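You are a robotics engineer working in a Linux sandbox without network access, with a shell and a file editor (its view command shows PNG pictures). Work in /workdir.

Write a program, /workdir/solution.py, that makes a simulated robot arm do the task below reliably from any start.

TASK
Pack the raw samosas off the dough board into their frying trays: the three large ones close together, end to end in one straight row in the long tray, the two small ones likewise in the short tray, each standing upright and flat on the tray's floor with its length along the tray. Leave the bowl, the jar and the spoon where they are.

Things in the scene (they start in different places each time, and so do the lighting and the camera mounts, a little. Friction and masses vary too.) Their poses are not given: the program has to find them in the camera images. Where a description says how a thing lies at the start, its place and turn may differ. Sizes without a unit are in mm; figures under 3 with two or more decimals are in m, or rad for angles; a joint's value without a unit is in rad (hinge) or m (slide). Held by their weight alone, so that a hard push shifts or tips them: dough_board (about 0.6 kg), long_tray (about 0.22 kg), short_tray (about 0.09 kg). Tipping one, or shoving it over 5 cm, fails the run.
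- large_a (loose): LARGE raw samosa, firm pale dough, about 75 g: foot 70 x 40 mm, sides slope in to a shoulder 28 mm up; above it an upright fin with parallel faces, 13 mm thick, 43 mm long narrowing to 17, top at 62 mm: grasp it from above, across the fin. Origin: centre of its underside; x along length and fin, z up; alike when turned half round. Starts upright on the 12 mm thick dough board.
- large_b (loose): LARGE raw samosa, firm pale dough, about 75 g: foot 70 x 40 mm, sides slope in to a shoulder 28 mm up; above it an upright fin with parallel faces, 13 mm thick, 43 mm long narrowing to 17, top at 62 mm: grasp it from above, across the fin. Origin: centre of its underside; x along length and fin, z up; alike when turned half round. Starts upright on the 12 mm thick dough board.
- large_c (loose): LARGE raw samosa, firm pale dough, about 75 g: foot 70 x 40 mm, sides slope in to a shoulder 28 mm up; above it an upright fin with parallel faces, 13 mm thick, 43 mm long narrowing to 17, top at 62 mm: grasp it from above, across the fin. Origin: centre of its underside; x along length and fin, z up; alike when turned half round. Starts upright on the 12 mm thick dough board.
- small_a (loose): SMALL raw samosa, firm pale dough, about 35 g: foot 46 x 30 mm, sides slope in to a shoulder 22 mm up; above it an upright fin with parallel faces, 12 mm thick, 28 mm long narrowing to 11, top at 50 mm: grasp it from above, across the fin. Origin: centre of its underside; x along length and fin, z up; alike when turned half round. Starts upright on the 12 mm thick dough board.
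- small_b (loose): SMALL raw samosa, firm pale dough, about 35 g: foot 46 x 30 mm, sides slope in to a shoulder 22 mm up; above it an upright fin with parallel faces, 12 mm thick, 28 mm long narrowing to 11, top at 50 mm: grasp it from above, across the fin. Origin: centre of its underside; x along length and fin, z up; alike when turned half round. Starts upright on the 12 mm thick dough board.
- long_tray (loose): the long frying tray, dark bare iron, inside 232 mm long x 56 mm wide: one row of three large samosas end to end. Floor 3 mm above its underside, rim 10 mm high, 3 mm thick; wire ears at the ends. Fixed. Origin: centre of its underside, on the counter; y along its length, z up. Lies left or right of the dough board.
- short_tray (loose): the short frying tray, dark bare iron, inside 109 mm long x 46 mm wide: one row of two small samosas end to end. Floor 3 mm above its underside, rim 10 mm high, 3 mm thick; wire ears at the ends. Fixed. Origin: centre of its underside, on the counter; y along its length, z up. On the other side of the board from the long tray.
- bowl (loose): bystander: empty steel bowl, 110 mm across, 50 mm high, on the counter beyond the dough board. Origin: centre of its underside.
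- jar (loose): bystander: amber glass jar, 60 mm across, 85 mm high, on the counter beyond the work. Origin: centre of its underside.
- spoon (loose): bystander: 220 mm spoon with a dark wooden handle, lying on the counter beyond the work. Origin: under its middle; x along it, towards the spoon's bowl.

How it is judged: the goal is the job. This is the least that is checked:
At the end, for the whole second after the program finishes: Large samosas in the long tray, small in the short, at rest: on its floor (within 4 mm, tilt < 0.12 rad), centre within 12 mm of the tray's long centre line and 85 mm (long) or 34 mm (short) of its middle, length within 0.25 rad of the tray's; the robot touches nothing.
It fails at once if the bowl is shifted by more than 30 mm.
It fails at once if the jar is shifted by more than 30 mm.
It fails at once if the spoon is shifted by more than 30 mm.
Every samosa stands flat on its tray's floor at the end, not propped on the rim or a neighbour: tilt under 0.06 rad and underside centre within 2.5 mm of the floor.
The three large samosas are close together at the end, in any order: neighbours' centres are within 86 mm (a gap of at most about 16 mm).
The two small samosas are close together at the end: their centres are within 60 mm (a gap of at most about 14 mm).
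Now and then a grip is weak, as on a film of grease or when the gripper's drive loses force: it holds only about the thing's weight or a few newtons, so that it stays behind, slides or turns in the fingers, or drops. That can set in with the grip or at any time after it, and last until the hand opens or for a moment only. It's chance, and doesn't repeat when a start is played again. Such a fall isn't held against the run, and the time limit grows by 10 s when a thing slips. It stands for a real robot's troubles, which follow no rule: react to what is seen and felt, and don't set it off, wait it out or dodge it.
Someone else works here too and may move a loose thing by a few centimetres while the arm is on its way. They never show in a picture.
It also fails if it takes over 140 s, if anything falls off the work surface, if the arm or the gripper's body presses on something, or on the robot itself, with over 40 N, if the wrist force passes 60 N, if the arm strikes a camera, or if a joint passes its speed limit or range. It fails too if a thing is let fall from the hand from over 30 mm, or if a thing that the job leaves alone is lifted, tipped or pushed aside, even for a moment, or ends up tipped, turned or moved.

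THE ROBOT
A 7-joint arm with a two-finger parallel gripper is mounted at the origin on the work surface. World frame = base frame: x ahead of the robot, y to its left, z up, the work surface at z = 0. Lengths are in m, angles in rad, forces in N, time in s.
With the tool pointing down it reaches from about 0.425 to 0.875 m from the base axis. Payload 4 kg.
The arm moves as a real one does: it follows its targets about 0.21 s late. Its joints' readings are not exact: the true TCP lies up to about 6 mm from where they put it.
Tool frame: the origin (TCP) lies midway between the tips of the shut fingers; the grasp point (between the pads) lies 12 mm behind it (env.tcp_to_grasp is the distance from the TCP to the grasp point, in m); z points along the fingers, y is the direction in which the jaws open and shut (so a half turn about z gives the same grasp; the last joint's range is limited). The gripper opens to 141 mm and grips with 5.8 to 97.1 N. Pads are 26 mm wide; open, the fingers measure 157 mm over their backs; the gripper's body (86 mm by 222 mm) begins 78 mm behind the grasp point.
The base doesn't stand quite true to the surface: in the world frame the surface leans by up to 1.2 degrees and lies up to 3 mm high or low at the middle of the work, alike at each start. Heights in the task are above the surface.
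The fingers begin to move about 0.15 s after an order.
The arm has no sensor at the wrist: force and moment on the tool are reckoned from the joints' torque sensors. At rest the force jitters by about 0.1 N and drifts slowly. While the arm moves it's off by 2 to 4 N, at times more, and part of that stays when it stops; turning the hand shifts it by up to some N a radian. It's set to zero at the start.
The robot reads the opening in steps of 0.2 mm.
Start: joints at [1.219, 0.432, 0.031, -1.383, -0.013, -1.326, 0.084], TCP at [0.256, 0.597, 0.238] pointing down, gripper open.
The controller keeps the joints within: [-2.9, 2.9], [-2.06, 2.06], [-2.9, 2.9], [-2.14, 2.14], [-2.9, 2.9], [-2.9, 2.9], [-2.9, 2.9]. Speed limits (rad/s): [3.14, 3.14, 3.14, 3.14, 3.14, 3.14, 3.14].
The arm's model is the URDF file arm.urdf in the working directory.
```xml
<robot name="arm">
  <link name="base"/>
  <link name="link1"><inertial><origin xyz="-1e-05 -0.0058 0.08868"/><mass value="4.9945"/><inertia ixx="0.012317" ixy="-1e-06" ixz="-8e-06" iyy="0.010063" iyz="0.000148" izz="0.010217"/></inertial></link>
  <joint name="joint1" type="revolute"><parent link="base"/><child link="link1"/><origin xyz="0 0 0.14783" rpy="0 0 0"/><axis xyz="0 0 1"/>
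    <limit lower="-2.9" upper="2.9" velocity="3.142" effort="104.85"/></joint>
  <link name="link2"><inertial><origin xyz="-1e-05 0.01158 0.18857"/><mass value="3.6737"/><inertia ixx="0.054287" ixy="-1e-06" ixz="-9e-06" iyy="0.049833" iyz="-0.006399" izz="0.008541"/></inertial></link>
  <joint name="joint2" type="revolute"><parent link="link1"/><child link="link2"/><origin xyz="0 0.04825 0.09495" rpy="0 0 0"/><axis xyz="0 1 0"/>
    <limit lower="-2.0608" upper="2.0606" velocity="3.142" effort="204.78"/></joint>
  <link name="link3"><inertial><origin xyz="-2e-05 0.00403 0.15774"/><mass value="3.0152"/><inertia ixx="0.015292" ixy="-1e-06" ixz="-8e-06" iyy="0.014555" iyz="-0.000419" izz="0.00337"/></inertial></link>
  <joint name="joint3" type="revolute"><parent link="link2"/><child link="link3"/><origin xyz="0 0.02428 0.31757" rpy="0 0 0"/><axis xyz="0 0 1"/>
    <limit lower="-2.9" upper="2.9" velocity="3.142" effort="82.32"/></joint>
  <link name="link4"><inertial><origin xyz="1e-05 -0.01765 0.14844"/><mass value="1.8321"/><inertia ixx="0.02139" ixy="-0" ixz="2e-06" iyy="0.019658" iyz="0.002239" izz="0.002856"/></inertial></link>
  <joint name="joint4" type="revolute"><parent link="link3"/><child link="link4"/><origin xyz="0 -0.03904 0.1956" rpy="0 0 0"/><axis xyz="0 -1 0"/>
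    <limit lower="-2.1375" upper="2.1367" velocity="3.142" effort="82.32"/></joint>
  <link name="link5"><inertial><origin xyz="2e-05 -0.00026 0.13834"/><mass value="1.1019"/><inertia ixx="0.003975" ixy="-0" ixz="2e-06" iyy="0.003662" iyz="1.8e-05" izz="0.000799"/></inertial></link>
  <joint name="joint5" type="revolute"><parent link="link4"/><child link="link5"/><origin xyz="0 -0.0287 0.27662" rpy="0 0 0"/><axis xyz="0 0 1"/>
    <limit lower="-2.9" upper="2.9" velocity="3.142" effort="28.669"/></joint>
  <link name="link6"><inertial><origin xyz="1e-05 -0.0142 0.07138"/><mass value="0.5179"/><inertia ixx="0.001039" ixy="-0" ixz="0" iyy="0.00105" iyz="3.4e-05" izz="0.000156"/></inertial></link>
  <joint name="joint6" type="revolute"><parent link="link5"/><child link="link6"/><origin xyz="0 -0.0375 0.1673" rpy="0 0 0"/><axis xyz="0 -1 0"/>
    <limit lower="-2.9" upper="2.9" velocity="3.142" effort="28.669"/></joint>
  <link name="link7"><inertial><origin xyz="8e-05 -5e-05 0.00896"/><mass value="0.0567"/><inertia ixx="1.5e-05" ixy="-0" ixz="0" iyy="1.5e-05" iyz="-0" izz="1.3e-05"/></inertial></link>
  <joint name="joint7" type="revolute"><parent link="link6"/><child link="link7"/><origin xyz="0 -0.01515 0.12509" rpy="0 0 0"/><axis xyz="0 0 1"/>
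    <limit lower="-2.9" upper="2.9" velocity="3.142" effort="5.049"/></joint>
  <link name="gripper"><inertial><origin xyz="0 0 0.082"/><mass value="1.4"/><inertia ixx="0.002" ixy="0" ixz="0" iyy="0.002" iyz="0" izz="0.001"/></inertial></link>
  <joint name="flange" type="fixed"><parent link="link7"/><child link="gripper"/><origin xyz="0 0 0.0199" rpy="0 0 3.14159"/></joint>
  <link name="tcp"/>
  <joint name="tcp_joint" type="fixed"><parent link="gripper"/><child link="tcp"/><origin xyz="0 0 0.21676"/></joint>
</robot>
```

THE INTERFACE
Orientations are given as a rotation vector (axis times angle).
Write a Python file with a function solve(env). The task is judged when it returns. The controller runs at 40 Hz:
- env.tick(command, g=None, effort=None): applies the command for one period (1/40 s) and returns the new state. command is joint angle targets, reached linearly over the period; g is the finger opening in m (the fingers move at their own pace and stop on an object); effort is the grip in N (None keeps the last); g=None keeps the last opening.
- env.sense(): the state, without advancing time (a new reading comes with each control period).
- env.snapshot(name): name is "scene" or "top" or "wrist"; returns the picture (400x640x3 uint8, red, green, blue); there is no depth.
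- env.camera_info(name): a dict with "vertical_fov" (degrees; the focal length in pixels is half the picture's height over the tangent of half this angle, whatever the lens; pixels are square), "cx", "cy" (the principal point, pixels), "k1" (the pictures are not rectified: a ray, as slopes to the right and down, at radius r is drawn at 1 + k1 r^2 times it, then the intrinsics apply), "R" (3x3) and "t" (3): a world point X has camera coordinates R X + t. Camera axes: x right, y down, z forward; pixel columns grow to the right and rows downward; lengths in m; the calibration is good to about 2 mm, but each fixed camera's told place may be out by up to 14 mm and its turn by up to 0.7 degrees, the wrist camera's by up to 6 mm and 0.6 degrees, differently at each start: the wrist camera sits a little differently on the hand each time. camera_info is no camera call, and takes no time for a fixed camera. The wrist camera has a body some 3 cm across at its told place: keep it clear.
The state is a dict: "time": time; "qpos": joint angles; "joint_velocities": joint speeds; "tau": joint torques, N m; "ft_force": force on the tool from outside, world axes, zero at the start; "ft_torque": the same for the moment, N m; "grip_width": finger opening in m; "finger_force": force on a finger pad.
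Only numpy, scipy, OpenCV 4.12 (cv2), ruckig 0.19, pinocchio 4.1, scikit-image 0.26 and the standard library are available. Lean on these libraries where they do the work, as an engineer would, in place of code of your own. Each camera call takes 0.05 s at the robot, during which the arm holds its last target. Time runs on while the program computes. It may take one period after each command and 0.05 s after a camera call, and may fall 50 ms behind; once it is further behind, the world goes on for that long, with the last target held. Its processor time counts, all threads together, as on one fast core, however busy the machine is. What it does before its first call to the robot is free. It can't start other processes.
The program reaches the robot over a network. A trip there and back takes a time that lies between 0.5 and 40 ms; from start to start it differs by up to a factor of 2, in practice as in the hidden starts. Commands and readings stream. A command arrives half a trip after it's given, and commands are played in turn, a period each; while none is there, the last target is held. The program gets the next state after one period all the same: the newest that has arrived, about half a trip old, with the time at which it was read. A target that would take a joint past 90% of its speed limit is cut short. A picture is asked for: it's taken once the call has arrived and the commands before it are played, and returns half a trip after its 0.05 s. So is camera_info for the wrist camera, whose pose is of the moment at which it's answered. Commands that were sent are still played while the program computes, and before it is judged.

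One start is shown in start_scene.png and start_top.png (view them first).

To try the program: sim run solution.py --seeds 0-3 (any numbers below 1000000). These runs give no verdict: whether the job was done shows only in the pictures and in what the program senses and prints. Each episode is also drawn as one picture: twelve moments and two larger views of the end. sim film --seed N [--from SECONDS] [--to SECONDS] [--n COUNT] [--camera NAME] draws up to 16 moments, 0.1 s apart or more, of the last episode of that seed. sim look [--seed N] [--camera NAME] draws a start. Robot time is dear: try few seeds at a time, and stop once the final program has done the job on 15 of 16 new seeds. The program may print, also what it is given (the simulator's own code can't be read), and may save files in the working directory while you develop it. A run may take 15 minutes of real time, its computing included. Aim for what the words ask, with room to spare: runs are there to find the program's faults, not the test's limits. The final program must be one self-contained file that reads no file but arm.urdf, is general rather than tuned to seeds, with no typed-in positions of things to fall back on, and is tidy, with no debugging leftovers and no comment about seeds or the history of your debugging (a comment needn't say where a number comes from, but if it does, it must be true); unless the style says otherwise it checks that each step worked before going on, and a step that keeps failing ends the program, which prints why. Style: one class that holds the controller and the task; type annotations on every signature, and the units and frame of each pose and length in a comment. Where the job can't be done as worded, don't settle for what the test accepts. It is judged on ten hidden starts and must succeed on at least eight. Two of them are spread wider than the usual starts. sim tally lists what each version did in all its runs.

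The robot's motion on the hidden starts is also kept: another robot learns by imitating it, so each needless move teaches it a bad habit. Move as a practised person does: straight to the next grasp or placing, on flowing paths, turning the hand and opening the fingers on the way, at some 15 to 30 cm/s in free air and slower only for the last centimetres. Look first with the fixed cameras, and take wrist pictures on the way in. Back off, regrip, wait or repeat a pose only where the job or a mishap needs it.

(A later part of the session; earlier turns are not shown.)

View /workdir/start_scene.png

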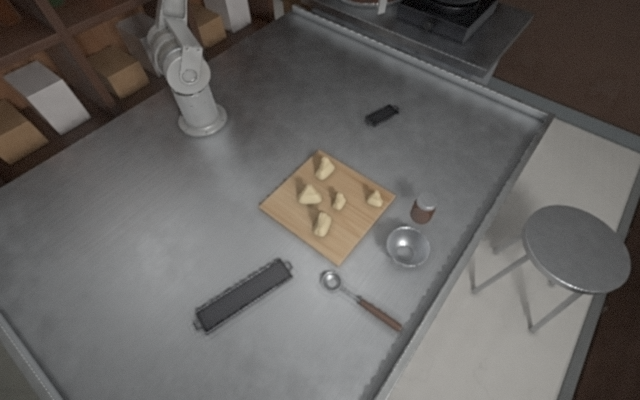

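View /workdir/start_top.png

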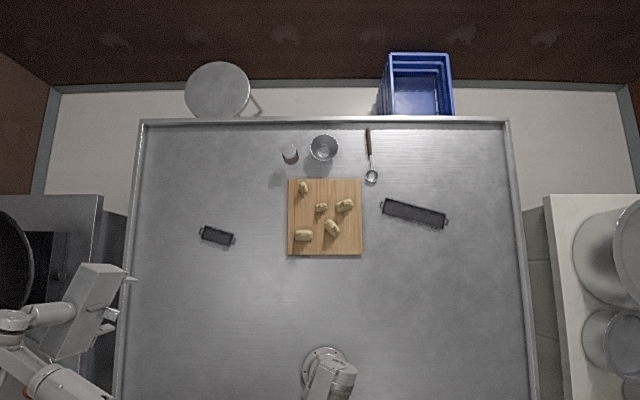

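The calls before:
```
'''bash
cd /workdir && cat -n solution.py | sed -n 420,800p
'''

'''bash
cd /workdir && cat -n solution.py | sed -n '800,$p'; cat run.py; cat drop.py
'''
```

```text
   420	    for label, side in zip(largest, (1, -1)):
   421	        rows, columns = np.nonzero(labels == label)
   422	        nearest = np.argmin(side * columns + 3 * rows)
   423	        corners.append((columns[nearest], rows[nearest]))
   424	    model = np.array(both_fingers(CARRIAGE_CORNER, opening))
   425	    drawn = [project(view, transform(hand, model + shift)).ravel() for shift in MM * np.eye(4, 3, -1)]
   426	    shift = np.linalg.lstsq((drawn[1:] - drawn[0]).T, np.ravel(corners) - drawn[0], rcond=None)[0]
   427	    if np.linalg.norm(shift) > 14:
   428	        return None
   429	    lines = np.vstack(both_fingers(FINGER_EDGES, opening))
   430	    return fit(view, lambda pose: (*sample_edges(view, pose, lines[:, 0], lines[:, 1]), 1.0),
   431	               partial(find_edges, view.image), hand @ make_pose(MM * shift), [4 * MM] * 3 + [0.008] * 3, (6, 4, 3, 2), 8.0)
   432	
   433	
   434	def flatten(view: Record, image: Array, z: float) -> Array:
   435	    """An image from a fixed camera as a map of the world plane at height z (m)."""
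   436	    xy = MAP_CORNER + MAP_CELL * np.moveaxis(np.indices(MAP_SIZE), 0, -1)
   437	    pixels = project(view, np.dstack([xy, np.full(MAP_SIZE, z)]))
   438	    return cv2.remap(image, pixels.astype(np.float32), None, cv2.INTER_LINEAR, borderMode=cv2.BORDER_REPLICATE)
   439	
   440	
   441	def map_rectangle(contour: Array) -> tuple[Array, Array, float]:
   442	    """Centre (m, world xy), length and width (m), and heading (rad) of a patch of the map."""
   443	    corners = MAP_CORNER + MAP_CELL * cv2.boxPoints(cv2.minAreaRect(contour))[:, ::-1]
   444	    sides = sorted(np.diff(corners[:3], axis=0), key=np.linalg.norm, reverse=True)
   445	    return corners.mean(0), np.linalg.norm(sides, axis=1) + MAP_CELL, float(np.arctan2(sides[0][1], sides[0][0]))
   446	
   447	
   448	def spot_tray(shade: Array, kind: Record, board: Array) -> Array | None:
   449	    """World pose of the dark patch of the map that is most like a kind's tray; board is world xy (m)."""
   450	    best, pose = 0.5, None
   451	    for level in (0.45, 0.55, 0.65, 0.75):
   452	        dark = cv2.morphologyEx((shade < level).astype(np.uint8), cv2.MORPH_OPEN, np.ones((7, 7), np.uint8))
   453	        for contour in cv2.findContours(dark, cv2.RETR_EXTERNAL, cv2.CHAIN_APPROX_SIMPLE)[0]:
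   454	            centre, size, yaw = map_rectangle(contour)
   455	            filled = cv2.contourArea(contour) * MAP_CELL ** 2 / np.prod(size - MAP_CELL)
   456	            misfit = abs(np.log(size / (kind.inside + 6 * MM))).sum() + 1 - filled
   457	            if misfit < best:
   458	                outward = np.arctan2(*(centre - board)[::-1])
   459	                best, pose = misfit, make_pose([*centre, 0], outward + wrap(yaw - outward, np.pi))
   460	    return pose
   461	
   462	
   463	def spot_samosas(view: Record) -> list[Array]:
   464	    """Rough world poses of the lumps of dough that a fixed camera sees, the largest first."""
   465	    warm = cv2.blur(view.warm.astype(np.float32), (3, 3))
   466	    dough = flatten(view, warm * np.maximum(view.signal / (view.soft_light + 10), -0.2), 0.03)
   467	    peaks = (cv2.GaussianBlur(dough, (0, 0), 3) - cv2.GaussianBlur(dough, (0, 0), 9)) * flatten(view, warm, 0.03)
   468	    cells = np.moveaxis(np.indices(MAP_SIZE), 0, -1)
   469	    lumps = []
   470	    while peaks.max() > 0.1 and len(lumps) < 8:
   471	        row, column = np.unravel_index(np.argmax(peaks), MAP_SIZE)
   472	        window = np.s_[max(row - 17, 0):row + 18, max(column - 17, 0):column + 18]
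   473	        _, labels = cv2.connectedComponents((peaks[window] > 0.25 * peaks[row, column]).astype(np.uint8))
   474	        lump = labels == labels[min(row, 17), min(column, 17)]
   475	        xy, weight = MAP_CORNER + MAP_CELL * cells[window][lump], peaks[window][lump]
   476	        axis = np.linalg.eigh(np.cov(xy.T, aweights=weight, ddof=0))[1][:, 1]
   477	        lumps.append((float(weight.sum()), make_pose([*np.average(xy, 0, weight), BOARD_TOP], np.arctan2(axis[1], axis[0]))))
   478	        peaks[window][grow(lump.astype(np.uint8), 2) > 0] = 0
   479	    return [pose for _, pose in sorted(lumps, key=lambda lump: -lump[0])]
   480	
   481	
   482	# ----------------------------------------------------------------------- controller and task
   483	
   484	class SamosaPacker:
   485	    """The arm's controller, what it knows of the scene, and the packing job.
   486	
   487	    A step that goes wrong raises InterruptedError and is tried again. RuntimeError ends the job.
   488	    """
   489	
   490	    def __init__(self, env: Any) -> None:
   491	        self.env = env
   492	        self.model = pin.buildModelFromUrdf("arm.urdf")
   493	        self.data = self.model.createData()
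   494	        self.tcp = self.model.getFrameId("tcp")
   495	        self.state = env.sense()
   496	        self.joints = np.array(self.state["qpos"])  # rad, last commanded
   497	        self.opening = OPENING  # m, commanded
   498	        self.forces = deque([0.0] * 12, maxlen=12)  # N, world z, the latest readings
   499	        hand = self.hand_at(self.joints)
   500	        self.level = self.make_planner([*hand[:2, 3], yaw_of(hand), 0, 0], [0.6, 0.6, 4, 2, 2], [4, 4, 25, 12, 12])
   501	        self.upright = self.make_planner([hand[2, 3]], [0.8], [7])
   502	        self.lenses = {name: env.camera_info(name) for name in ("top", "scene", "wrist")}
   503	        self.mount = np.linalg.inv(hand) @ self.told_pose("wrist")  # wrist camera, hand frame
   504	        self.mount_fits = 0
   505	        self.colours: dict[str, Record] = {}
   506	        self.plane = np.zeros(3)  # the counter's world height (m) and its slopes along x and y
   507	        self.plane_cov = np.diag([5 * MM, 0.012, 0.012]) ** 2
   508	        self.board = np.zeros(2)  # m, world xy
   509	        self.map_shifts = 0
   510	        self.trays: list[Record] = []  # as from make_thing()
   511	        self.samosas: list[Record] = []  # likewise; those that are not in the hand
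   512	        self.held: Record | None = None  # kind, pose (hand frame), origin (world pose when gripped)
   513	
   514	    # -- arm
   515	
   516	    @staticmethod
   517	    def make_planner(start: list[float], acceleration: list[float], jerk: list[float]) -> Record:
   518	        """A jerk-limited trajectory generator at rest; world coordinates in m and rad."""
   519	        axes = len(start)
   520	        task = InputParameter(axes)
   521	        task.current_position = task.target_position = start
   522	        task.max_velocity, task.max_acceleration, task.max_jerk = [LIFT_SPEED] * axes, acceleration, jerk
   523	        return Record(ruckig=Ruckig(axes, PERIOD), task=task, out=OutputParameter(axes), eta=0.0)
   524	
   525	    def hand_at(self, joints: Array) -> Array:
   526	        """World pose of the hand at some joint angles (rad)."""
   527	        pin.framesForwardKinematics(self.model, self.data, joints)
   528	        return self.data.oMf[self.tcp].homogeneous @ TOOL_TO_HAND
   529	
   530	    def joints_for(self, hand: Array) -> Array:
   531	        """Joint angles (rad) for a world pose of the hand, near the last ones. The third joint
   532	        stays put; at a joint's limit the hand tilts rather than miss its position."""
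   533	        joints = self.joints.copy()
   534	        free = np.arange(7) != 2
   535	        weight = np.array([1, 1, 1, 0.05, 0.05, 0.05])
   536	        for _ in range(4):
   537	            now = self.hand_at(joints)
   538	            error = weight * np.r_[hand[:3, 3] - now[:3, 3], pin.log3(hand[:3, :3] @ now[:3, :3].T)]
   539	            slopes = weight[:, None] * free * pin.computeFrameJacobian(self.model, self.data, joints, self.tcp,
   540	                                                                       pin.LOCAL_WORLD_ALIGNED)
   541	            joints += np.linalg.solve(slopes.T @ slopes + 1e-6 * np.eye(7), slopes.T @ error)
   542	            free &= abs(joints) <= JOINT_LIMITS
   543	            joints = np.clip(joints, -JOINT_LIMITS, JOINT_LIMITS)
   544	        return joints
   545	
   546	    @property
   547	    def height(self) -> float:
   548	        """Commanded world height (m) of the TCP."""
   549	        return self.upright.task.current_position[0]
   550	
   551	    def step(self, periods: int = 1) -> None:
   552	        """Advance both trajectories by some periods and send the result as one command."""
   553	        for planner in [self.level, self.upright] * periods:
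   554	            try:
   555	                planner.ruckig.update(planner.task, planner.out)
   556	            except RuckigError:
   557	                planner.task.synchronization = Synchronization.No
   558	                planner.ruckig.update(planner.task, planner.out)
   559	            planner.out.pass_to_input(planner.task)
   560	            planner.eta = max(planner.out.trajectory.duration - planner.out.time, 0.0)
   561	        x, y, *angles = self.level.task.current_position
   562	        move = self.joints_for(make_pose([x, y, self.height], *angles)) - self.joints
   563	        self.joints = self.joints + np.clip(move, -JOINT_SPEED * PERIOD, JOINT_SPEED * PERIOD)
   564	        self.state = self.env.tick(self.joints, self.opening, GRIP)
   565	        self.forces.append(self.state["ft_force"][2])
   566	
   567	    def push(self) -> float:
   568	        """Rise (N) of the upward force on the hand over the last quarter of a second."""
   569	        forces = list(self.forces)
   570	        return float(np.mean(forces[-2:]) - np.median(forces[:6]))
   571	
   572	    def run_until(self, done: Callable[[], bool], timeout: float = 8.0) -> bool:
   573	        """Keep moving until done, watching for a bump or a lost samosa. False after the timeout (s)."""
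   574	        deadline = self.state["time"] + timeout
   575	        while self.state["time"] < deadline:
   576	            self.step()
   577	            if self.held and self.state["grip_width"] < self.held.kind.thick / 2:
   578	                self.let_go().dropped = True
   579	                raise InterruptedError("the samosa slipped out of the fingers")
   580	            if done():
   581	                return True
   582	            if self.push() > BUMP_FORCE and self.upright.task.current_velocity[0] < -TOUCH_SPEED / 2:
   583	                self.yield_to_contact()
   584	                raise InterruptedError("the hand bumped into something")
   585	        return False
   586	
   587	    def head_for(self, hand: Array) -> None:
   588	        """Steer the level motion, in a straight line, to a world pose of the hand."""
   589	        task = self.level.task
   590	        roll, pitch, yaw = pin.rpy.matrixToRpy(hand[:3, :3].copy())
   591	        bearing = np.arctan2(hand[1, 3], hand[0, 3])
   592	        way = hand[:2, 3] - task.current_position[:2]
   593	        share = np.maximum(abs(way) / max(np.linalg.norm(way), 1e-6), 0.3)
   594	        leaning = max(abs(pitch), abs(task.current_position[3])) > 0.5
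   595	        limits = [*TRAVEL_SPEED * share, 0.7 if leaning else 1.5, 0.7, 0.7]
   596	        task.max_velocity = np.maximum(limits, np.abs(task.current_velocity)).tolist()
   597	        task.target_position = [*hand[:2, 3], bearing + wrap(yaw - bearing), pitch, roll]
   598	        task.synchronization = Synchronization.Phase
   599	
   600	    def head_for_height(self, z: float, speed: float, final_speed: float = 0.0) -> None:
   601	        """Steer the TCP to a world height (m) at a speed, to arrive going down at a final speed (m/s)."""
   602	        task = self.upright.task
   603	        task.target_position, task.target_velocity = [z], [-final_speed]
   604	        task.max_velocity = [max(speed, abs(task.current_velocity[0]))]
   605	
   606	    def yield_to_contact(self) -> None:
   607	        """Stop going down, and take back the part of the way that the arm has yet to follow."""
   608	        task = self.upright.task
   609	        task.current_position = task.target_position = [self.hand_at(self.state["qpos"])[2, 3] + MM]
   610	        task.current_velocity = task.target_velocity = task.current_acceleration = [0.0]
   611	
   612	    def brake(self) -> None:
   613	        """Bring the level motion to rest."""
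   614	        task = self.level.task
   615	        stop = np.array(task.current_position) + 0.3 * np.array(task.current_velocity)
   616	        self.head_for(make_pose([*stop[:2], 0], stop[2]))
   617	
   618	    def rise(self, unless: Callable[[], bool] = bool) -> None:
   619	        """Start up to cruising height; returns, still moving, when it is safe to go sideways."""
   620	        cruise = CRUISE + self.counter(self.level.task.current_position)
   621	        self.head_for_height(max(cruise, self.height), LIFT_SPEED)
   622	        self.run_until(lambda: self.height > cruise - 65 * MM or unless())
   623	
   624	    def open_fingers(self) -> None:
   625	        """Open the fingers, and wait until they have parted."""
   626	        self.opening = max(self.opening, OPENING)
   627	        enough = min(self.state["grip_width"] + 4 * MM, OPENING - 4 * MM)
   628	        if not self.run_until(lambda: self.state["grip_width"] > enough, 2.0):
   629	            raise RuntimeError("the fingers do not open")
   630	
   631	    def close_fingers(self) -> float:
   632	        """Close the fingers until they stop; returns their opening (m)."""
   633	        start = self.state["grip_width"]
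   634	        widths = deque([np.inf] * 3, maxlen=3)
   635	
   636	        def stopped() -> bool:
   637	            widths.append(self.state["grip_width"])
   638	            return widths[0] - widths[-1] < 0.5 * MM and widths[-1] < start - 3 * MM
   639	
   640	        self.opening = 0.0
   641	        self.run_until(stopped, 1.5)
   642	        return widths[-1]
   643	
   644	    def grip_is_weak(self) -> bool:
   645	        """Whether the pads press much less than they were told to."""
   646	        return self.state["finger_force"] < 0.6 * GRIP
   647	
   648	    # -- cameras
   649	
   650	    def told_pose(self, name: str) -> Array:
   651	        """World pose of a camera as the robot told it at the start."""
   652	        lens = self.lenses[name]
   653	        return pin.SE3(np.array(lens["R"]), np.array(lens["t"])).inverse().homogeneous
   654	
   655	    def make_view(self, name: str, image: Array, pose: Array) -> Record:
   656	        """A camera's picture with its lens and its world pose."""
   657	        lens = self.lenses[name]
   658	        return Record(image=image, pose=pose, centre=np.array([lens["cx"], lens["cy"]]), k1=lens["k1"],
   659	                      focal=image.shape[0] / 2 / np.tan(np.radians(lens["vertical_fov"]) / 2),
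   660	                      hidden=np.zeros(image.shape[:2], np.uint8))
   661	
   662	    def fixed_view(self, name: str) -> Record:
   663	        """Take a picture with a fixed camera."""
   664	        view = self.make_view(name, self.env.snapshot(name), self.told_pose(name))
   665	        split_colours(view)
   666	        if name not in self.colours:
   667	            reach = box(*(MAP_CORNER[:, None] + MAP_CELL * np.outer(MAP_SIZE, [0, 1])) / MM, [0])
   668	            self.colours[name] = learn_colours(view, silhouette(view, [reach], np.eye(4)))
   669	        mark_dough(view, self.colours[name])
   670	        return view
   671	
   672	    def wrist_view(self) -> Record:
   673	        """Take a wrist picture on the move. The commands on either side of it take longer
   674	        strides, so that the pause in commands hardly shows in the arm's motion."""
   675	        self.step(2)
   676	        before = self.state
   677	        image = self.env.snapshot("wrist")
   678	        after = self.env.sense()
   679	        share = np.clip(1 - 0.05 / max(after["time"] - before["time"], 0.05), 0, 1)
   680	        hand = self.hand_at(before["qpos"] + share * (after["qpos"] - before["qpos"]))
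   681	        opening = before["grip_width"] + share * (after["grip_width"] - before["grip_width"])
   682	        view = self.make_view("wrist", image, hand @ self.mount)
   683	        view.hand = hand  # world pose when the picture was taken
   684	        if self.mount_fits < 3 and abs(opening - OPENING) < MM:
   685	            self.calibrate_mount(view, opening)
   686	        fingers = [side for part in FINGER_PARTS for side in both_fingers(part, opening)]
   687	        view.hidden = grow(silhouette(view, fingers + [GRIPPER_BODY], hand), 4)
   688	        split_colours(view)
   689	        colours = learn_colours(view, 1 - view.hidden)
   690	        if "wrist" not in self.colours or colours.support > self.colours["wrist"].support:
   691	            self.colours["wrist"] = colours
   692	        mark_dough(view, self.colours["wrist"])
   693	        self.step(2)
   694	        return view
   695	
   696	    def sight_line(self, pose: Array) -> Array:
   697	        """Slopes, right and down, at which the wrist camera now sees a world pose."""
   698	        local = transform(np.linalg.inv(self.hand_at(self.state["qpos"]) @ self.mount), pose[:3, 3])
   699	        return local[:2] / local[2]
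   700	
   701	    def calibrate_mount(self, view: Record, opening: float) -> None:
   702	        """Correct the wrist camera's pose on the hand by where it sees the fingers (opening in m)."""
   703	        found = fit_hand(view, view.hand, opening)
   704	        if found and found.agree > 0.7:
   705	            self.mount_fits += 1
   706	            change = pin.SE3(np.linalg.inv(self.mount) @ np.linalg.inv(found.pose) @ view.pose)
   707	            self.mount = nudge(self.mount, np.r_[change.translation, pin.log3(change.rotation)] / self.mount_fits)
   708	            view.pose = view.hand @ self.mount
   709	
   710	    # -- the scene
   711	
   712	    def counter(self, point: Sequence[float]) -> float:
   713	        """World height (m) of the counter under a world point (m)."""
   714	        return float(self.plane @ [1, *(np.asarray(point[:2]) - self.board)])
   715	
   716	    def learn_counter(self, point: Array, spread: float) -> None:
   717	        """Kalman update of the counter's plane from a world point on it (m), good to spread (m)."""
   718	        row = np.r_[1, point[:2] - self.board]
   719	        variance = row @ self.plane_cov @ row + spread ** 2
   720	        surprise = point[2] - row @ self.plane
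   721	        if surprise ** 2 < 9 * variance:
   722	            gain = self.plane_cov @ row / variance
   723	            self.plane += gain * surprise
   724	            self.plane_cov -= np.outer(gain, row @ self.plane_cov)
   725	
   726	    def settle(self, view: Record, found: Record, support: float) -> Array:
   727	        """A fitted world pose, slid along the line of sight to a height (m) above the counter."""
   728	        pose = found.pose.copy()
   729	        self.learn_counter(pose[:3, 3] - [0, 0, support], np.hypot(found.spread[2], 3 * MM))
   730	        ray = pose[:3, 3] - view.pose[:3, 3]
   731	        pose[:3, 3] += ray * (self.counter(pose[:3, 3]) + support - pose[2, 3]) / ray[2]
   732	        return pose
   733	
   734	    def survey(self) -> None:
   735	        """Map the board, the trays and the samosas with the top camera."""
   736	        view = self.fixed_view("top")
   737	        patches = cv2.findContours(flatten(view, view.warm, BOARD_TOP), cv2.RETR_EXTERNAL, cv2.CHAIN_APPROX_SIMPLE)[0]
   738	        self.board = map_rectangle(max(patches, key=cv2.contourArea))[0]
   739	        shade = darkness(flatten(view, view.light, 6 * MM), 35)
   740	        for kind in (LARGE, SMALL):
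   741	            pose = spot_tray(shade, kind, self.board)
   742	            if pose is None:
   743	                raise RuntimeError(f"the top camera does not show the tray for the {kind.name} samosas")
   744	            self.trays.append(make_thing(kind, pose, rough=True))
   745	        kinds = [LARGE] * LARGE.count + [SMALL] * SMALL.count
   746	        self.samosas = [make_thing(kind, pose, rough=True) for kind, pose in zip(kinds, spot_samosas(view))]
   747	
   748	    def search_for(self, kind: Record) -> None:
   749	        """Look for a missing samosa with both fixed cameras."""
   750	        for name in ("top", "scene"):
   751	            for pose in spot_samosas(self.fixed_view(name)):
   752	                if all(distance(pose, samosa.pose) > 50 * MM for samosa in self.samosas):
   753	                    self.samosas.append(make_thing(kind, pose, rough=True))
   754	                    self.samosas[-1].dropped = True
   755	                    return
   756	
   757	    def observe(self, tray: Record | None = None) -> None:
   758	        """Bring the held samosa, a tray if one is named, and the other samosas up to date from a wrist picture."""
   759	        view = self.wrist_view()
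   760	        rough = [(thing, thing.pose) for thing in self.samosas + self.trays if thing.rough]
   761	        if self.held:
   762	            self.observe_held(view)
   763	        if tray:
   764	            self.observe_tray(view, tray)
   765	            self.step()
   766	        self.observe_samosas(view, tray.kind if tray and tray.in_sight else None)
   767	        shifts = [(thing.pose - pose)[:2, 3] for thing, pose in rough if not thing.rough]
   768	        if shifts and self.map_shifts < 2:  # the top camera's map is out by about the same everywhere
   769	            self.map_shifts += 1
   770	            for thing, _ in rough:
   771	                thing.pose[:2, 3] += thing.rough * np.clip(np.median(shifts, axis=0), -25 * MM, 25 * MM)
   772	
   773	    def observe_held(self, view: Record) -> None:
   774	        """Follow the held samosa, which can slide and turn in the plane of the pads."""
   775	        held = self.held
   776	        found = fit_samosa(view, held.kind, view.hand @ held.pose, HELD, view.hidden)
   777	        if found.agree < 0.85:
   778	            slips = [make_pose([0, 0, -slide], pitch=turn) for slide, turn in ((10 * MM, 0), (0, 0.25), (0, -0.25))]
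   779	            for slip in slips:
   780	                self.step()
   781	                other = fit_samosa(view, held.kind, view.hand @ slip @ held.pose, SLIPPED, view.hidden)
   782	                if other.agree > max(found.agree + 0.08, 0.85):
   783	                    found = other
   784	        if found.agree > 0.7:
   785	            held.pose = np.linalg.inv(view.hand) @ found.pose
   786	        view.hidden |= grow(silhouette(view, held.kind.parts, view.hand @ held.pose), 4)
   787	
   788	    def observe_tray(self, view: Record, tray: Record) -> None:
   789	        """Find a tray near where it was; the samosas seated in it go along."""
   790	        found = fit_tray(view, tray.kind, tray.pose)
   791	        tray.in_sight = found is not None
   792	        if found:
   793	            pose = self.settle(view, found, 0.0)
   794	            for samosa in self.row(tray):
   795	                samosa.pose = pose @ np.linalg.inv(tray.pose) @ samosa.pose
   796	            tray.pose, tray.rough = pose, False
   797	
   798	    def observe_samosas(self, view: Record, with_tray: Record | None) -> None:
   799	        """Refit the known samosas, look for those that have moved, and forget those that are gone.
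   800	        Seated ones are refitted only if their kind is with_tray, whose tray the picture shows."""
```

```text
   800	        Seated ones are refitted only if their kind is with_tray, whose tray the picture shows."""
   801	        unexplained = view.dough & (1 - view.hidden)
   802	        missed = []
   803	        for samosa in self.samosas:
   804	            samosa.in_sight = False
   805	        for samosa in self.samosas:
   806	            if samosa.seated and samosa.kind is not with_tray:
   807	                unexplained[grow(silhouette(view, samosa.kind.parts, samosa.pose), 16) > 0] = 0
   808	            elif self.refit(view, samosa):
   809	                unexplained[grow(silhouette(view, samosa.kind.parts, samosa.pose), 4) > 0] = 0
   810	            else:
   811	                missed.append(samosa)
   812	        self.step()
   813	        self.discover(view, unexplained, missed)
   814	        for samosa in missed:
   815	            area = silhouette(view, samosa.kind.parts, samosa.pose) & (1 - view.hidden)
   816	            if (not samosa.in_sight and (area & unexplained).sum() < 0.1 * area.sum()
   817	                    and outline(view, samosa.kind.parts, grow(view.hidden, 25 * samosa.rough), samosa.pose)[2] > 0.7):
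   818	                self.samosas = [other for other in self.samosas if other is not samosa]
   819	
   820	    def try_pose(self, view: Record, kind: Record, guess: Array, spread: Sequence[float]) -> Record:
   821	        """Fit a samosa from a guess at its world pose, leaving out what seated neighbours hide."""
   822	        hidden = view.hidden.copy()
   823	        for other in self.samosas:
   824	            if other.seated and 25 * MM < distance(other.pose, guess) < 90 * MM:
   825	                hidden |= silhouette(view, other.kind.parts, other.pose)
   826	        found = fit_samosa(view, kind, guess, spread, hidden)
   827	        found.kind, found.askew = kind, spread is ASKEW
   828	        if any(other.in_sight and distance(other.pose, found.pose) < 15 * MM for other in self.samosas):
   829	            found.agree = 0.0
   830	        return found
   831	
   832	    def accept(self, view: Record, samosa: Record, found: Record) -> None:
   833	        """Take a fit as the samosa's kind and world pose, resting on the board, a tray or the counter."""
   834	        points, normals, _ = outline(view, found.kind.parts, view.hidden, found.pose)
   835	        around = lookup(view.warm, project(view, transform(found.pose, points)) + 6 * normals, 0)
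   836	        in_tray = any((abs((np.linalg.inv(tray.pose) @ found.pose)[:2, 3]) < tray.kind.inside / 2).all() for tray in self.trays)
   837	        support = BOARD_TOP if around.mean() > 0.6 else TRAY_FLOOR * in_tray
   838	        pose = found.pose if found.askew else self.settle(view, found, support + is_lying(found.pose) * found.kind.width / 2)
   839	        samosa.seated &= distance(samosa.pose, pose) < 6 * MM
   840	        samosa.dropped |= is_lying(pose)
   841	        samosa.kind, samosa.pose, samosa.rough, samosa.in_sight = found.kind, pose, False, True
   842	
   843	    def refit(self, view: Record, samosa: Record) -> bool:
   844	        """Look for a samosa at its last world pose. Half a view of it may confirm it, but not move it."""
   845	        if is_lying(samosa.pose):
   846	            found = self.try_pose(view, samosa.kind, samosa.pose, LYING)
   847	        else:
   848	            found = self.try_pose(view, samosa.kind, make_pose(samosa.pose[:3, 3], yaw_of(samosa.pose)), STANDING)
   849	        stayed = distance(found.pose, samosa.pose) < 6 * MM and abs(wrap(yaw_of(found.pose) - yaw_of(samosa.pose))) < 0.12
   850	        if found.agree > (0.9 if samosa.dropped else 0.75) and found.seen > (0.35 if stayed else 0.6):
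   851	            self.accept(view, samosa, found)
   852	        return samosa.in_sight
   853	
   854	    def identify(self, view: Record, evidence: Array, spot: Array, fallen: Sequence[Record]) -> Record:
   855	        """The best fit to the dough near a world point (m) on the counter: of either kind
   856	        standing, or failing that, askew or lying for the kinds that may have fallen."""
   857	        def best(kind: Record, yaws: Array, roll: float) -> Array:
   858	            height = BOARD_TOP / 2 + kind.width / 2 * np.sin(roll)
   859	            poses = [make_pose(spot + [0, 0, height], yaw, roll=roll) @ make_pose([0, 0, -0.3 * kind.top * np.sin(roll)])
   860	                     for yaw in yaws]
   861	            return search(view, evidence, kind.parts, poses, 7)
   862	
   863	        fits = []
   864	        for kind in (LARGE, SMALL):
   865	            guess = best(kind, np.arange(12) * np.pi / 12, 0.0)
   866	            fits.append(self.try_pose(view, kind, guess, STANDING))
   867	            self.step()
   868	            if any(kind is other for other in fallen) and fits[-1].agree < 0.92:
   869	                fits.append(self.try_pose(view, kind, guess, ASKEW))
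   870	                fits[-1].agree -= 0.05
   871	                for yaws in np.arange(24).reshape(4, 6) * np.pi / 12:
   872	                    fits.append(self.try_pose(view, kind, best(kind, yaws, ON_ITS_SIDE), LYING))
   873	                    self.step()
   874	        return max(fits, key=lambda found: found.agree + 0.03 * (found.kind is LARGE))
   875	
   876	    def discover(self, view: Record, dough: Array, missed: list[Record]) -> None:
   877	        """Explain a mask of dough by samosas: by one of those missed if it is near, else by a new one."""
   878	        dough = dough.copy()
   879	        unknown = view.hidden | (view.dough & (1 - dough))
   880	        for _ in range(5):
   881	            _, depth, _, pixel = cv2.minMaxLoc(cv2.distanceTransform(dough, cv2.DIST_L2, 3))
   882	            if depth < 10:
   883	                break
   884	            spot = make_pose(back_project(view, np.array(pixel), 0.025))
   885	            spot[2, 3] = self.counter(spot[:3, 3])
   886	            near = [old for old in missed if not old.in_sight and distance(old.pose, spot) < (0.12 if old.dropped else 0.06)]
   887	            old = min(near, key=lambda old: distance(old.pose, spot), default=None)
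   888	            whole = not view.hidden[max(pixel[1] - 25, 0):pixel[1] + 25, max(pixel[0] - 25, 0):pixel[0] + 25].any()
   889	            fallen = [old.kind] if old and (old.dropped or whole) else [LARGE, SMALL] * whole
   890	            found = self.identify(view, shrink((2.0 * dough - 1) * (1 - unknown)), spot[:3, 3], fallen)
   891	            expected = old and old.kind is found.kind and (old.rough or old.dropped)
   892	            if found.agree > 0.75 and found.seen > (0.45 if expected else 0.65):
   893	                if not old:
   894	                    self.samosas.append(make_thing(found.kind, found.pose))
   895	                self.accept(view, old or self.samosas[-1], found)
   896	            done = grow(silhouette(view, found.kind.parts, found.pose), 4)
   897	            cv2.circle(done, pixel, int(depth) + 4, 1, -1)
   898	            unknown |= done & dough
   899	            dough[done > 0] = 0
   900	
   901	    def row(self, tray: Record) -> list[Record]:
   902	        """The samosas seated in a tray, from its far end up to the first vacancy."""
   903	        row = [samosa for samosa in self.samosas if samosa.seated and samosa.kind is tray.kind]
   904	        row.sort(key=lambda samosa: -tray.pose[:3, 0] @ samosa.pose[:3, 3])
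   905	        for index, samosa in enumerate(row):
   906	            if (np.linalg.inv(tray.pose) @ samosa.pose)[0, 3] < tray.kind.inside[0] / 2 - (index + 1.1) * tray.kind.length:
   907	                for unseated in row[index:]:
   908	                    unseated.seated = False
   909	                return row[:index]
   910	        return row
   911	
   912	    def slot(self, tray: Record) -> Array:
   913	        """World pose for the next samosa in a tray: the room that is left is shared out evenly."""
   914	        kind, row = tray.kind, self.row(tray)
   915	        end = kind.inside[0] / 2  # m along the tray, where the free floor ends
   916	        if row:
   917	            end = (np.linalg.inv(tray.pose) @ row[-1].pose)[0, 3] - kind.length / 2
   918	        to_come = kind.count - len(row)
   919	        gap = (end + kind.inside[0] / 2 - to_come * kind.length) / (to_come + 1)
   920	        return tray.pose @ make_pose([end - (np.clip(gap, 3.5 * MM, 6 * MM) if row else gap) - kind.length / 2, 0, TRAY_FLOOR])
   921	
   922	    def seat(self, tray: Record) -> None:
   923	        """Count as packed each samosa that was just seen standing in the tray's next slot."""
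   924	        for samosa in sorted(self.samosas, key=lambda samosa: -tray.pose[:3, 0] @ samosa.pose[:3, 3]):
   925	            if samosa.in_sight and not samosa.seated and samosa.kind is tray.kind:
   926	                error = np.linalg.inv(self.slot(tray)) @ samosa.pose
   927	                if abs(error[:2, 3]).max() < 4 * MM and abs(wrap(yaw_of(error), np.pi)) < 0.08 and error[2, 2] > 0.995:
   928	                    samosa.seated, samosa.dropped = True, False
   929	
   930	    # -- the job
   931	
   932	    def set_off(self, goal: Array) -> None:
   933	        """Start towards a world pose of the hand, sinking to cruising height on the way if above it."""
   934	        self.head_for(goal)
   935	        self.step()
   936	        cruise = CRUISE + self.counter(goal[:3, 3])
   937	        if self.height > cruise + 0.01:
   938	            self.head_for_height(cruise, min((self.height - cruise) / max(self.level.eta - 0.4, 0.1), LIFT_SPEED))
   939	
   940	    def check_map(self, tray: Record) -> None:
   941	        """On the way to the first samosa, correct the top camera's map by the tray that passes below."""
   942	        def tray_in_view() -> bool:
   943	            return bool((abs(self.sight_line(tray.pose) - [0, -0.2]) < [0.5, 0.18]).all())
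   944	
   945	        self.set_off(self.grasp_pose(self.nearest_loose(tray.kind, self.slot(tray)), tray))
   946	        self.run_until(lambda: self.level.eta < 0.9 or tray_in_view() and self.state["grip_width"] < OPENING + MM)
   947	        if tray_in_view():
   948	            self.observe(tray)
   949	
   950	    def approach(self, aim: Callable[[], Array], look: Callable[[], bool]) -> Array:
   951	        """Fly to a world pose of the hand, looking and aiming anew on the way in. Returns that
   952	        pose, while the hand is coming down its last centimetres."""
   953	        goal = aim()
   954	
   955	        def correct() -> float:
   956	            """Look and re-aim; how far (m) the goal moved, infinite if it was not seen."""
   957	            nonlocal goal
   958	            seen, old = look(), goal
   959	            goal = aim()
   960	            self.head_for(goal)
   961	            return distance(old, goal) + 0.03 * abs(wrap(yaw_of(goal) - yaw_of(old))) if seen else np.inf
   962	
   963	        def gate() -> float:
   964	            """World height (m) at which the hand lines up."""
   965	            return max(goal[2, 3] + GATE, self.counter(goal[:3, 3]) + BOARD_TOP + LARGE.top + 2 * MM)
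   966	
   967	        self.set_off(goal)
   968	        self.run_until(lambda: self.level.eta < (0.75 if self.sight_line(goal)[1] < 0.25 else 0.45))
   969	        if self.level.eta > 0.45:
   970	            correct()
   971	        for _ in range(4):
   972	            self.run_until(lambda: self.level.eta < 0.45)
   973	            self.head_for_height(gate(), DESCENT_SPEED)
   974	            self.run_until(lambda: self.level.eta < 0.2 and self.upright.task.current_velocity[0] < TOUCH_SPEED
   975	                           and self.height < gate() + 55 * MM)
   976	            if correct() < 10 * MM:
   977	                self.run_until(lambda: self.level.eta < 0.2)
   978	                self.head_for_height(goal[2, 3] + 10 * MM, DESCENT_SPEED, TOUCH_SPEED)
   979	                self.run_until(lambda: self.height < gate())
   980	                if correct() < 5 * MM:
   981	                    return goal
   982	            far = np.linalg.norm(goal[:2, 3] - self.level.task.current_position[:2]) > 50 * MM
   983	            self.head_for_height(CRUISE + self.counter(goal[:3, 3]) if far else gate(), DESCENT_SPEED)
   984	            self.run_until(lambda: self.height > gate() - 2 * MM)
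   985	        raise InterruptedError("the wrist camera could not make out the goal")
   986	
   987	    def grasp_pose(self, samosa: Record, tray: Record) -> Array:
   988	        """World pose of the hand on a standing samosa's fin, or across the ends of a lying one's
   989	        foot: of the two that are half a turn apart, the one with less turning."""
   990	        lying = is_lying(samosa.pose)
   991	        heading = np.arctan2(samosa.pose[1, 2], samosa.pose[0, 2]) if lying else yaw_of(samosa.pose)
   992	        bearing = np.arctan2(samosa.pose[1, 3], samosa.pose[0, 3])
   993	        now = self.level.task.current_position[2]
   994	
   995	        def turning(yaw: float) -> float:
   996	            """Cost (rad) of a world yaw; from afar, room is left to the last joint's limit for corrections."""
   997	            out_of_range = abs(yaw - bearing) > (2.72 if abs(yaw - now) < 0.8 else 2.25) - 0.4 * lying
   998	            return 1.5 * abs(yaw - now) + abs(yaw - yaw_of(tray.pose)) + 20 * out_of_range
   999	
  1000	        yaw = min((bearing + wrap(heading + half - bearing) for half in (0, np.pi)), key=turning)
  1001	        if not lying:
  1002	            return make_pose(transform(samosa.pose, np.array([0, 0, samosa.kind.grasp])), yaw)
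  1003	        side = np.sign(np.cos(yaw - heading))
  1004	        return (make_pose(transform(samosa.pose, np.array([0, 0, 2 * MM])), yaw, side * PINCH_LEAN)
  1005	                @ make_pose([3 * MM * side, 0, -7 * MM]))
  1006	
  1007	    def nearest_loose(self, kind: Record, pose: Array) -> Record:
  1008	        """The unpacked samosa of a kind that is nearest to a world pose, a dropped one first."""
  1009	        loose = [samosa for samosa in self.samosas if samosa.kind is kind and not samosa.seated]
  1010	        if not loose:
  1011	            raise InterruptedError(f"a {kind.name} samosa is missing")
  1012	        return min(loose, key=lambda samosa: (not samosa.dropped, distance(samosa.pose, pose)))
  1013	
  1014	    def pick(self, tray: Record) -> None:
  1015	        """Grip the next samosa for a tray and start to lift it; or, if it has fallen over, stand it up."""
  1016	        target = self.nearest_loose(tray.kind, self.slot(tray))
  1017	
  1018	        def aim() -> Array:
  1019	            room = all(distance(other.pose, target.pose) > 65 * MM for other in self.samosas if other is not target)
  1020	            self.opening = WIDE_OPENING if target.dropped and room else OPENING
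  1021	            if is_lying(target.pose):
  1022	                self.opening = target.kind.length + 18 * MM
  1023	            return self.grasp_pose(target, tray)
  1024	
  1025	        def look() -> bool:
  1026	            nonlocal target
  1027	            self.observe()
  1028	            target = self.nearest_loose(tray.kind, target.pose)
  1029	            return target.in_sight
  1030	
  1031	        goal = self.approach(aim, look)
  1032	        if is_lying(target.pose):
  1033	            self.touch_down(goal[2, 3])
  1034	            self.stand_up(target)
  1035	            return
  1036	        for _ in range(3):
  1037	            self.head_for_height(goal[2, 3], DESCENT_SPEED)
  1038	            self.step()
  1039	            self.run_until(lambda: self.upright.eta < 0.05)
  1040	            if self.held:
  1041	                target = self.let_go()
  1042	                self.open_fingers()
  1043	            self.take(target)
  1044	            self.rise(unless=self.grip_is_weak)
  1045	            if not self.grip_is_weak():
  1046	                return
  1047	            print(f"{self.state['time']:.1f} s: the grip is weak")
  1048	        self.rise()
  1049	
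  1050	    def take(self, samosa: Record) -> None:
  1051	        """Close on the samosa between the fingers: on its fin, or on its ends if it is lying."""
  1052	        width = self.close_fingers()
  1053	        lying = is_lying(samosa.pose)
  1054	        if abs(width - (samosa.kind.length if lying else samosa.kind.thick)) > (5 if lying else 3) * MM:
  1055	            samosa.dropped = True
  1056	            raise InterruptedError(f"the fingers closed to {width / MM:.0f} mm, which is not a proper grip")
  1057	        pose = np.linalg.inv(self.hand_at(self.state["qpos"])) @ samosa.pose
  1058	        if not lying:
  1059	            pose = make_pose(pose[:3, 3] * [1, 0, 1], pitch=np.arctan2(pose[0, 2], pose[2, 2]))
  1060	        self.samosas = [other for other in self.samosas if other is not samosa]
  1061	        self.held = Record(kind=samosa.kind, pose=pose, origin=make_pose(samosa.pose[:3, 3], self.level.task.current_position[2]))
  1062	
  1063	    def touch_down(self, lowest: float) -> None:
  1064	        """End an approach by feeling for contact, down to a world height (m) of the TCP at the lowest."""
  1065	        self.run_until(lambda: self.upright.eta < PERIOD or self.push() > 2 * TOUCH_FORCE)
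  1066	        time = (self.height - lowest) / TOUCH_SPEED + 0.35
  1067	        self.head_for_height(lowest, TOUCH_SPEED)
  1068	        if self.run_until(lambda: self.push() > TOUCH_FORCE, max(time, PERIOD)):
  1069	            self.yield_to_contact()
  1070	
  1071	    def free_patch(self, side: float) -> Array:
  1072	        """World pose of the leaning hand for standing a samosa up: over bare counter on the near
  1073	        side of the work, with room for the gripper's body. It leans away from side * its x axis."""
  1074	        x, y, now = self.level.task.current_position[:3]
  1075	        best, pose = np.inf, None
  1076	        for radius, bearing, turn in product((0.5, 0.55), np.linspace(-1.3, 1.3, 27), (-1.57, -1.0, 1.0, 1.57)):
  1077	            spot = radius * np.array([np.cos(bearing), np.sin(bearing), 0])
  1078	            yaw = bearing + wrap(turn + np.pi * (side > 0))
  1079	            leaning = make_pose(spot, bearing + turn)
  1080	            body = transform(leaning, box([60, 230], [-120, 120], [0]))
  1081	            others = [(np.linalg.inv(leaning) @ samosa.pose)[:2, 3] for samosa in self.samosas]
  1082	            trays = [(abs(transform(np.linalg.inv(tray.pose), spot)[:2]) - tray.kind.inside / 2).max() for tray in self.trays]
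  1083	            free = (np.linalg.norm(spot[:2] - self.board) > 0.25 and min(trays) > 0.065 and abs(yaw - bearing) < 2.2
  1084	                    and body[:, 0].max() < self.board[0] + 0.08 and abs(body[:, 1]).max() < -MAP_CORNER[1]
  1085	                    and not any(-0.1 < along < 0.26 and abs(across) < 0.16 for along, across in others))
  1086	            cost = np.hypot(spot[0] - x, spot[1] - y) + 0.1 * abs(yaw - now) - 0.5 * abs(turn)
  1087	            if free and cost < best:
  1088	                best, pose = cost, make_pose([*spot[:2], self.counter(spot) + 15 * MM], yaw, -side * RELEASE_LEAN)
  1089	        if pose is None:
  1090	            raise RuntimeError("there is no room to stand a fallen samosa up")
  1091	        return pose
  1092	
  1093	    def stand_up(self, samosa: Record) -> None:
  1094	        """Pinch a lying samosa, turn it nearly upright over free counter, and let it rock onto its foot."""
  1095	        goal = self.free_patch(np.sign(self.level.task.current_position[3]))
  1096	        self.take(samosa)
  1097	        self.rise()
  1098	        self.run_until(lambda: self.upright.eta < 0.25)
  1099	        self.head_for(goal)
  1100	        self.run_until(lambda: self.level.eta < 0.2)
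  1101	        self.head_for_height(goal[2, 3] + 10 * MM, DESCENT_SPEED, TOUCH_SPEED)
  1102	        self.touch_down(goal[2, 3] - 3 * MM)
  1103	        self.opening = samosa.kind.length + 24 * MM
  1104	        self.let_go().dropped = True
  1105	        self.run_until(lambda: self.state["grip_width"] > samosa.kind.length + 14 * MM, 1.0)
  1106	        self.rise()
  1107	        self.run_until(lambda: self.upright.eta < 0.2)
  1108	
  1109	    def let_go(self) -> Record:
  1110	        """Note the held samosa as standing below the hand."""
  1111	        pose = self.hand_at(self.state["qpos"]) @ self.held.pose
  1112	        support = self.counter(pose[:3, 3]) + TRAY_FLOOR
  1113	        if distance(pose, self.held.origin) < 20 * MM:
  1114	            support = self.held.origin[2, 3]
  1115	        self.samosas.append(make_thing(self.held.kind, make_pose([*pose[:2, 3], support], yaw_of(pose))))
  1116	        self.held = None
  1117	        return self.samosas[-1]
  1118	
  1119	    def place(self, tray: Record) -> None:
  1120	        """Set the held samosa down in the tray's next slot, let go, and check how it stands.
  1121	        If another samosa is in the way, this one goes back to where it came from."""
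  1122	        def blocked() -> bool:
  1123	            offsets = [(np.linalg.inv(self.slot(tray)) @ samosa.pose)[:2, 3] for samosa in self.samosas if not samosa.seated]
  1124	            return any((abs(offset) < [tray.kind.length, tray.kind.width]).all() for offset in offsets)
  1125	
  1126	        def look() -> bool:
  1127	            self.observe(tray)
  1128	            self.seat(tray)
  1129	            return tray.in_sight or blocked()
  1130	
  1131	        goal = self.approach(lambda: (self.held.origin if blocked() else self.slot(tray)) @ np.linalg.inv(self.held.pose), look)
  1132	        self.touch_down(goal[2, 3] - 8 * MM)
  1133	        samosa = self.let_go()
  1134	        self.open_fingers()
  1135	        self.rise()
  1136	        self.observe(tray)
  1137	        self.seat(tray)
  1138	        if not samosa.seated:
  1139	            samosa.dropped = True
  1140	            raise InterruptedError("the samosa does not stand in its place in the tray")
  1141	
  1142	    def recover(self, tray: Record) -> None:
  1143	        """After a mishap: stop, get clear, and look for a samosa if one is missing."""
  1144	        self.brake()
  1145	        if not self.held:
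  1146	            self.open_fingers()
  1147	        self.rise()
  1148	        if not self.held and sum(samosa.kind is tray.kind for samosa in self.samosas) < tray.kind.count:
  1149	            self.run_until(lambda: self.level.eta + self.upright.eta == 0)
  1150	            self.search_for(tray.kind)
  1151	
  1152	    def run(self) -> None:
  1153	        """Fill one tray, then the other, and leave the hand above the last."""
  1154	        self.survey()
  1155	        start = self.hand_at(self.joints)
  1156	        self.trays.sort(key=lambda tray: distance(tray.pose, start))
  1157	        self.check_map(self.trays[0])
  1158	        mishaps = 0
  1159	        for tray in self.trays:
  1160	            while len(self.row(tray)) < tray.kind.count:
  1161	                try:
  1162	                    if mishaps:
  1163	                        self.recover(tray)
  1164	                    for _ in range(MAX_STAND_UPS + 1):
  1165	                        if not self.held:
  1166	                            self.pick(tray)
  1167	                    if not self.held:
  1168	                        raise RuntimeError("a fallen samosa does not stay standing")
  1169	                    self.place(tray)
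  1170	                    mishaps = 0
  1171	                except InterruptedError as mishap:
  1172	                    print(f"{self.state['time']:.1f} s: {mishap}")
  1173	                    mishaps += 1
  1174	                    if mishaps > MAX_MISHAPS:
  1175	                        raise RuntimeError(f"{mishap}, after {mishaps} tries") from mishap
  1176	        self.run_until(lambda: self.upright.eta == 0)
  1177	
  1178	
  1179	def solve(env: Any) -> None:
  1180	    """Do the job, and say how it ended."""
  1181	    cv2.setNumThreads(1)
  1182	    try:
  1183	        SamosaPacker(env).run()
  1184	        print("All five samosas are packed.")
  1185	    except RuntimeError as reason:
  1186	        print(f"Stopped: {reason}")
exec(open('solution.py').read()); exec(open('dev/rec.py').read()); exec(open('dev/trace.py').read())
exec(open('solution.py').read()); exec(open('dev/rec.py').read()); exec(open('dev/trace.py').read())
import random
class Drop(Rec):
    n=0; k=0; left=0; was=False; at=None
    def tick(s,q,g=None,e=None):
        closed=g==0
        if closed and not s.was: s.n+=1; s.k=0; s.at=random.randint(42,80) if s.n%2==1 else None
        s.was=closed; s.k+=1
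        if closed and s.k==s.at: s.left=8; print('inject drop',round(s.ev[-1][1]['time'],1) if s.ev[-1][0]=='tick' else '')
        if s.left: s.left-=1; g=.017
        return super().tick(q,g,e)
def solve(env):
    e=Drop(env)
    try: _solve(e)
    except Exception: print(traceback.format_exc())
    finally: e.save('d')
```

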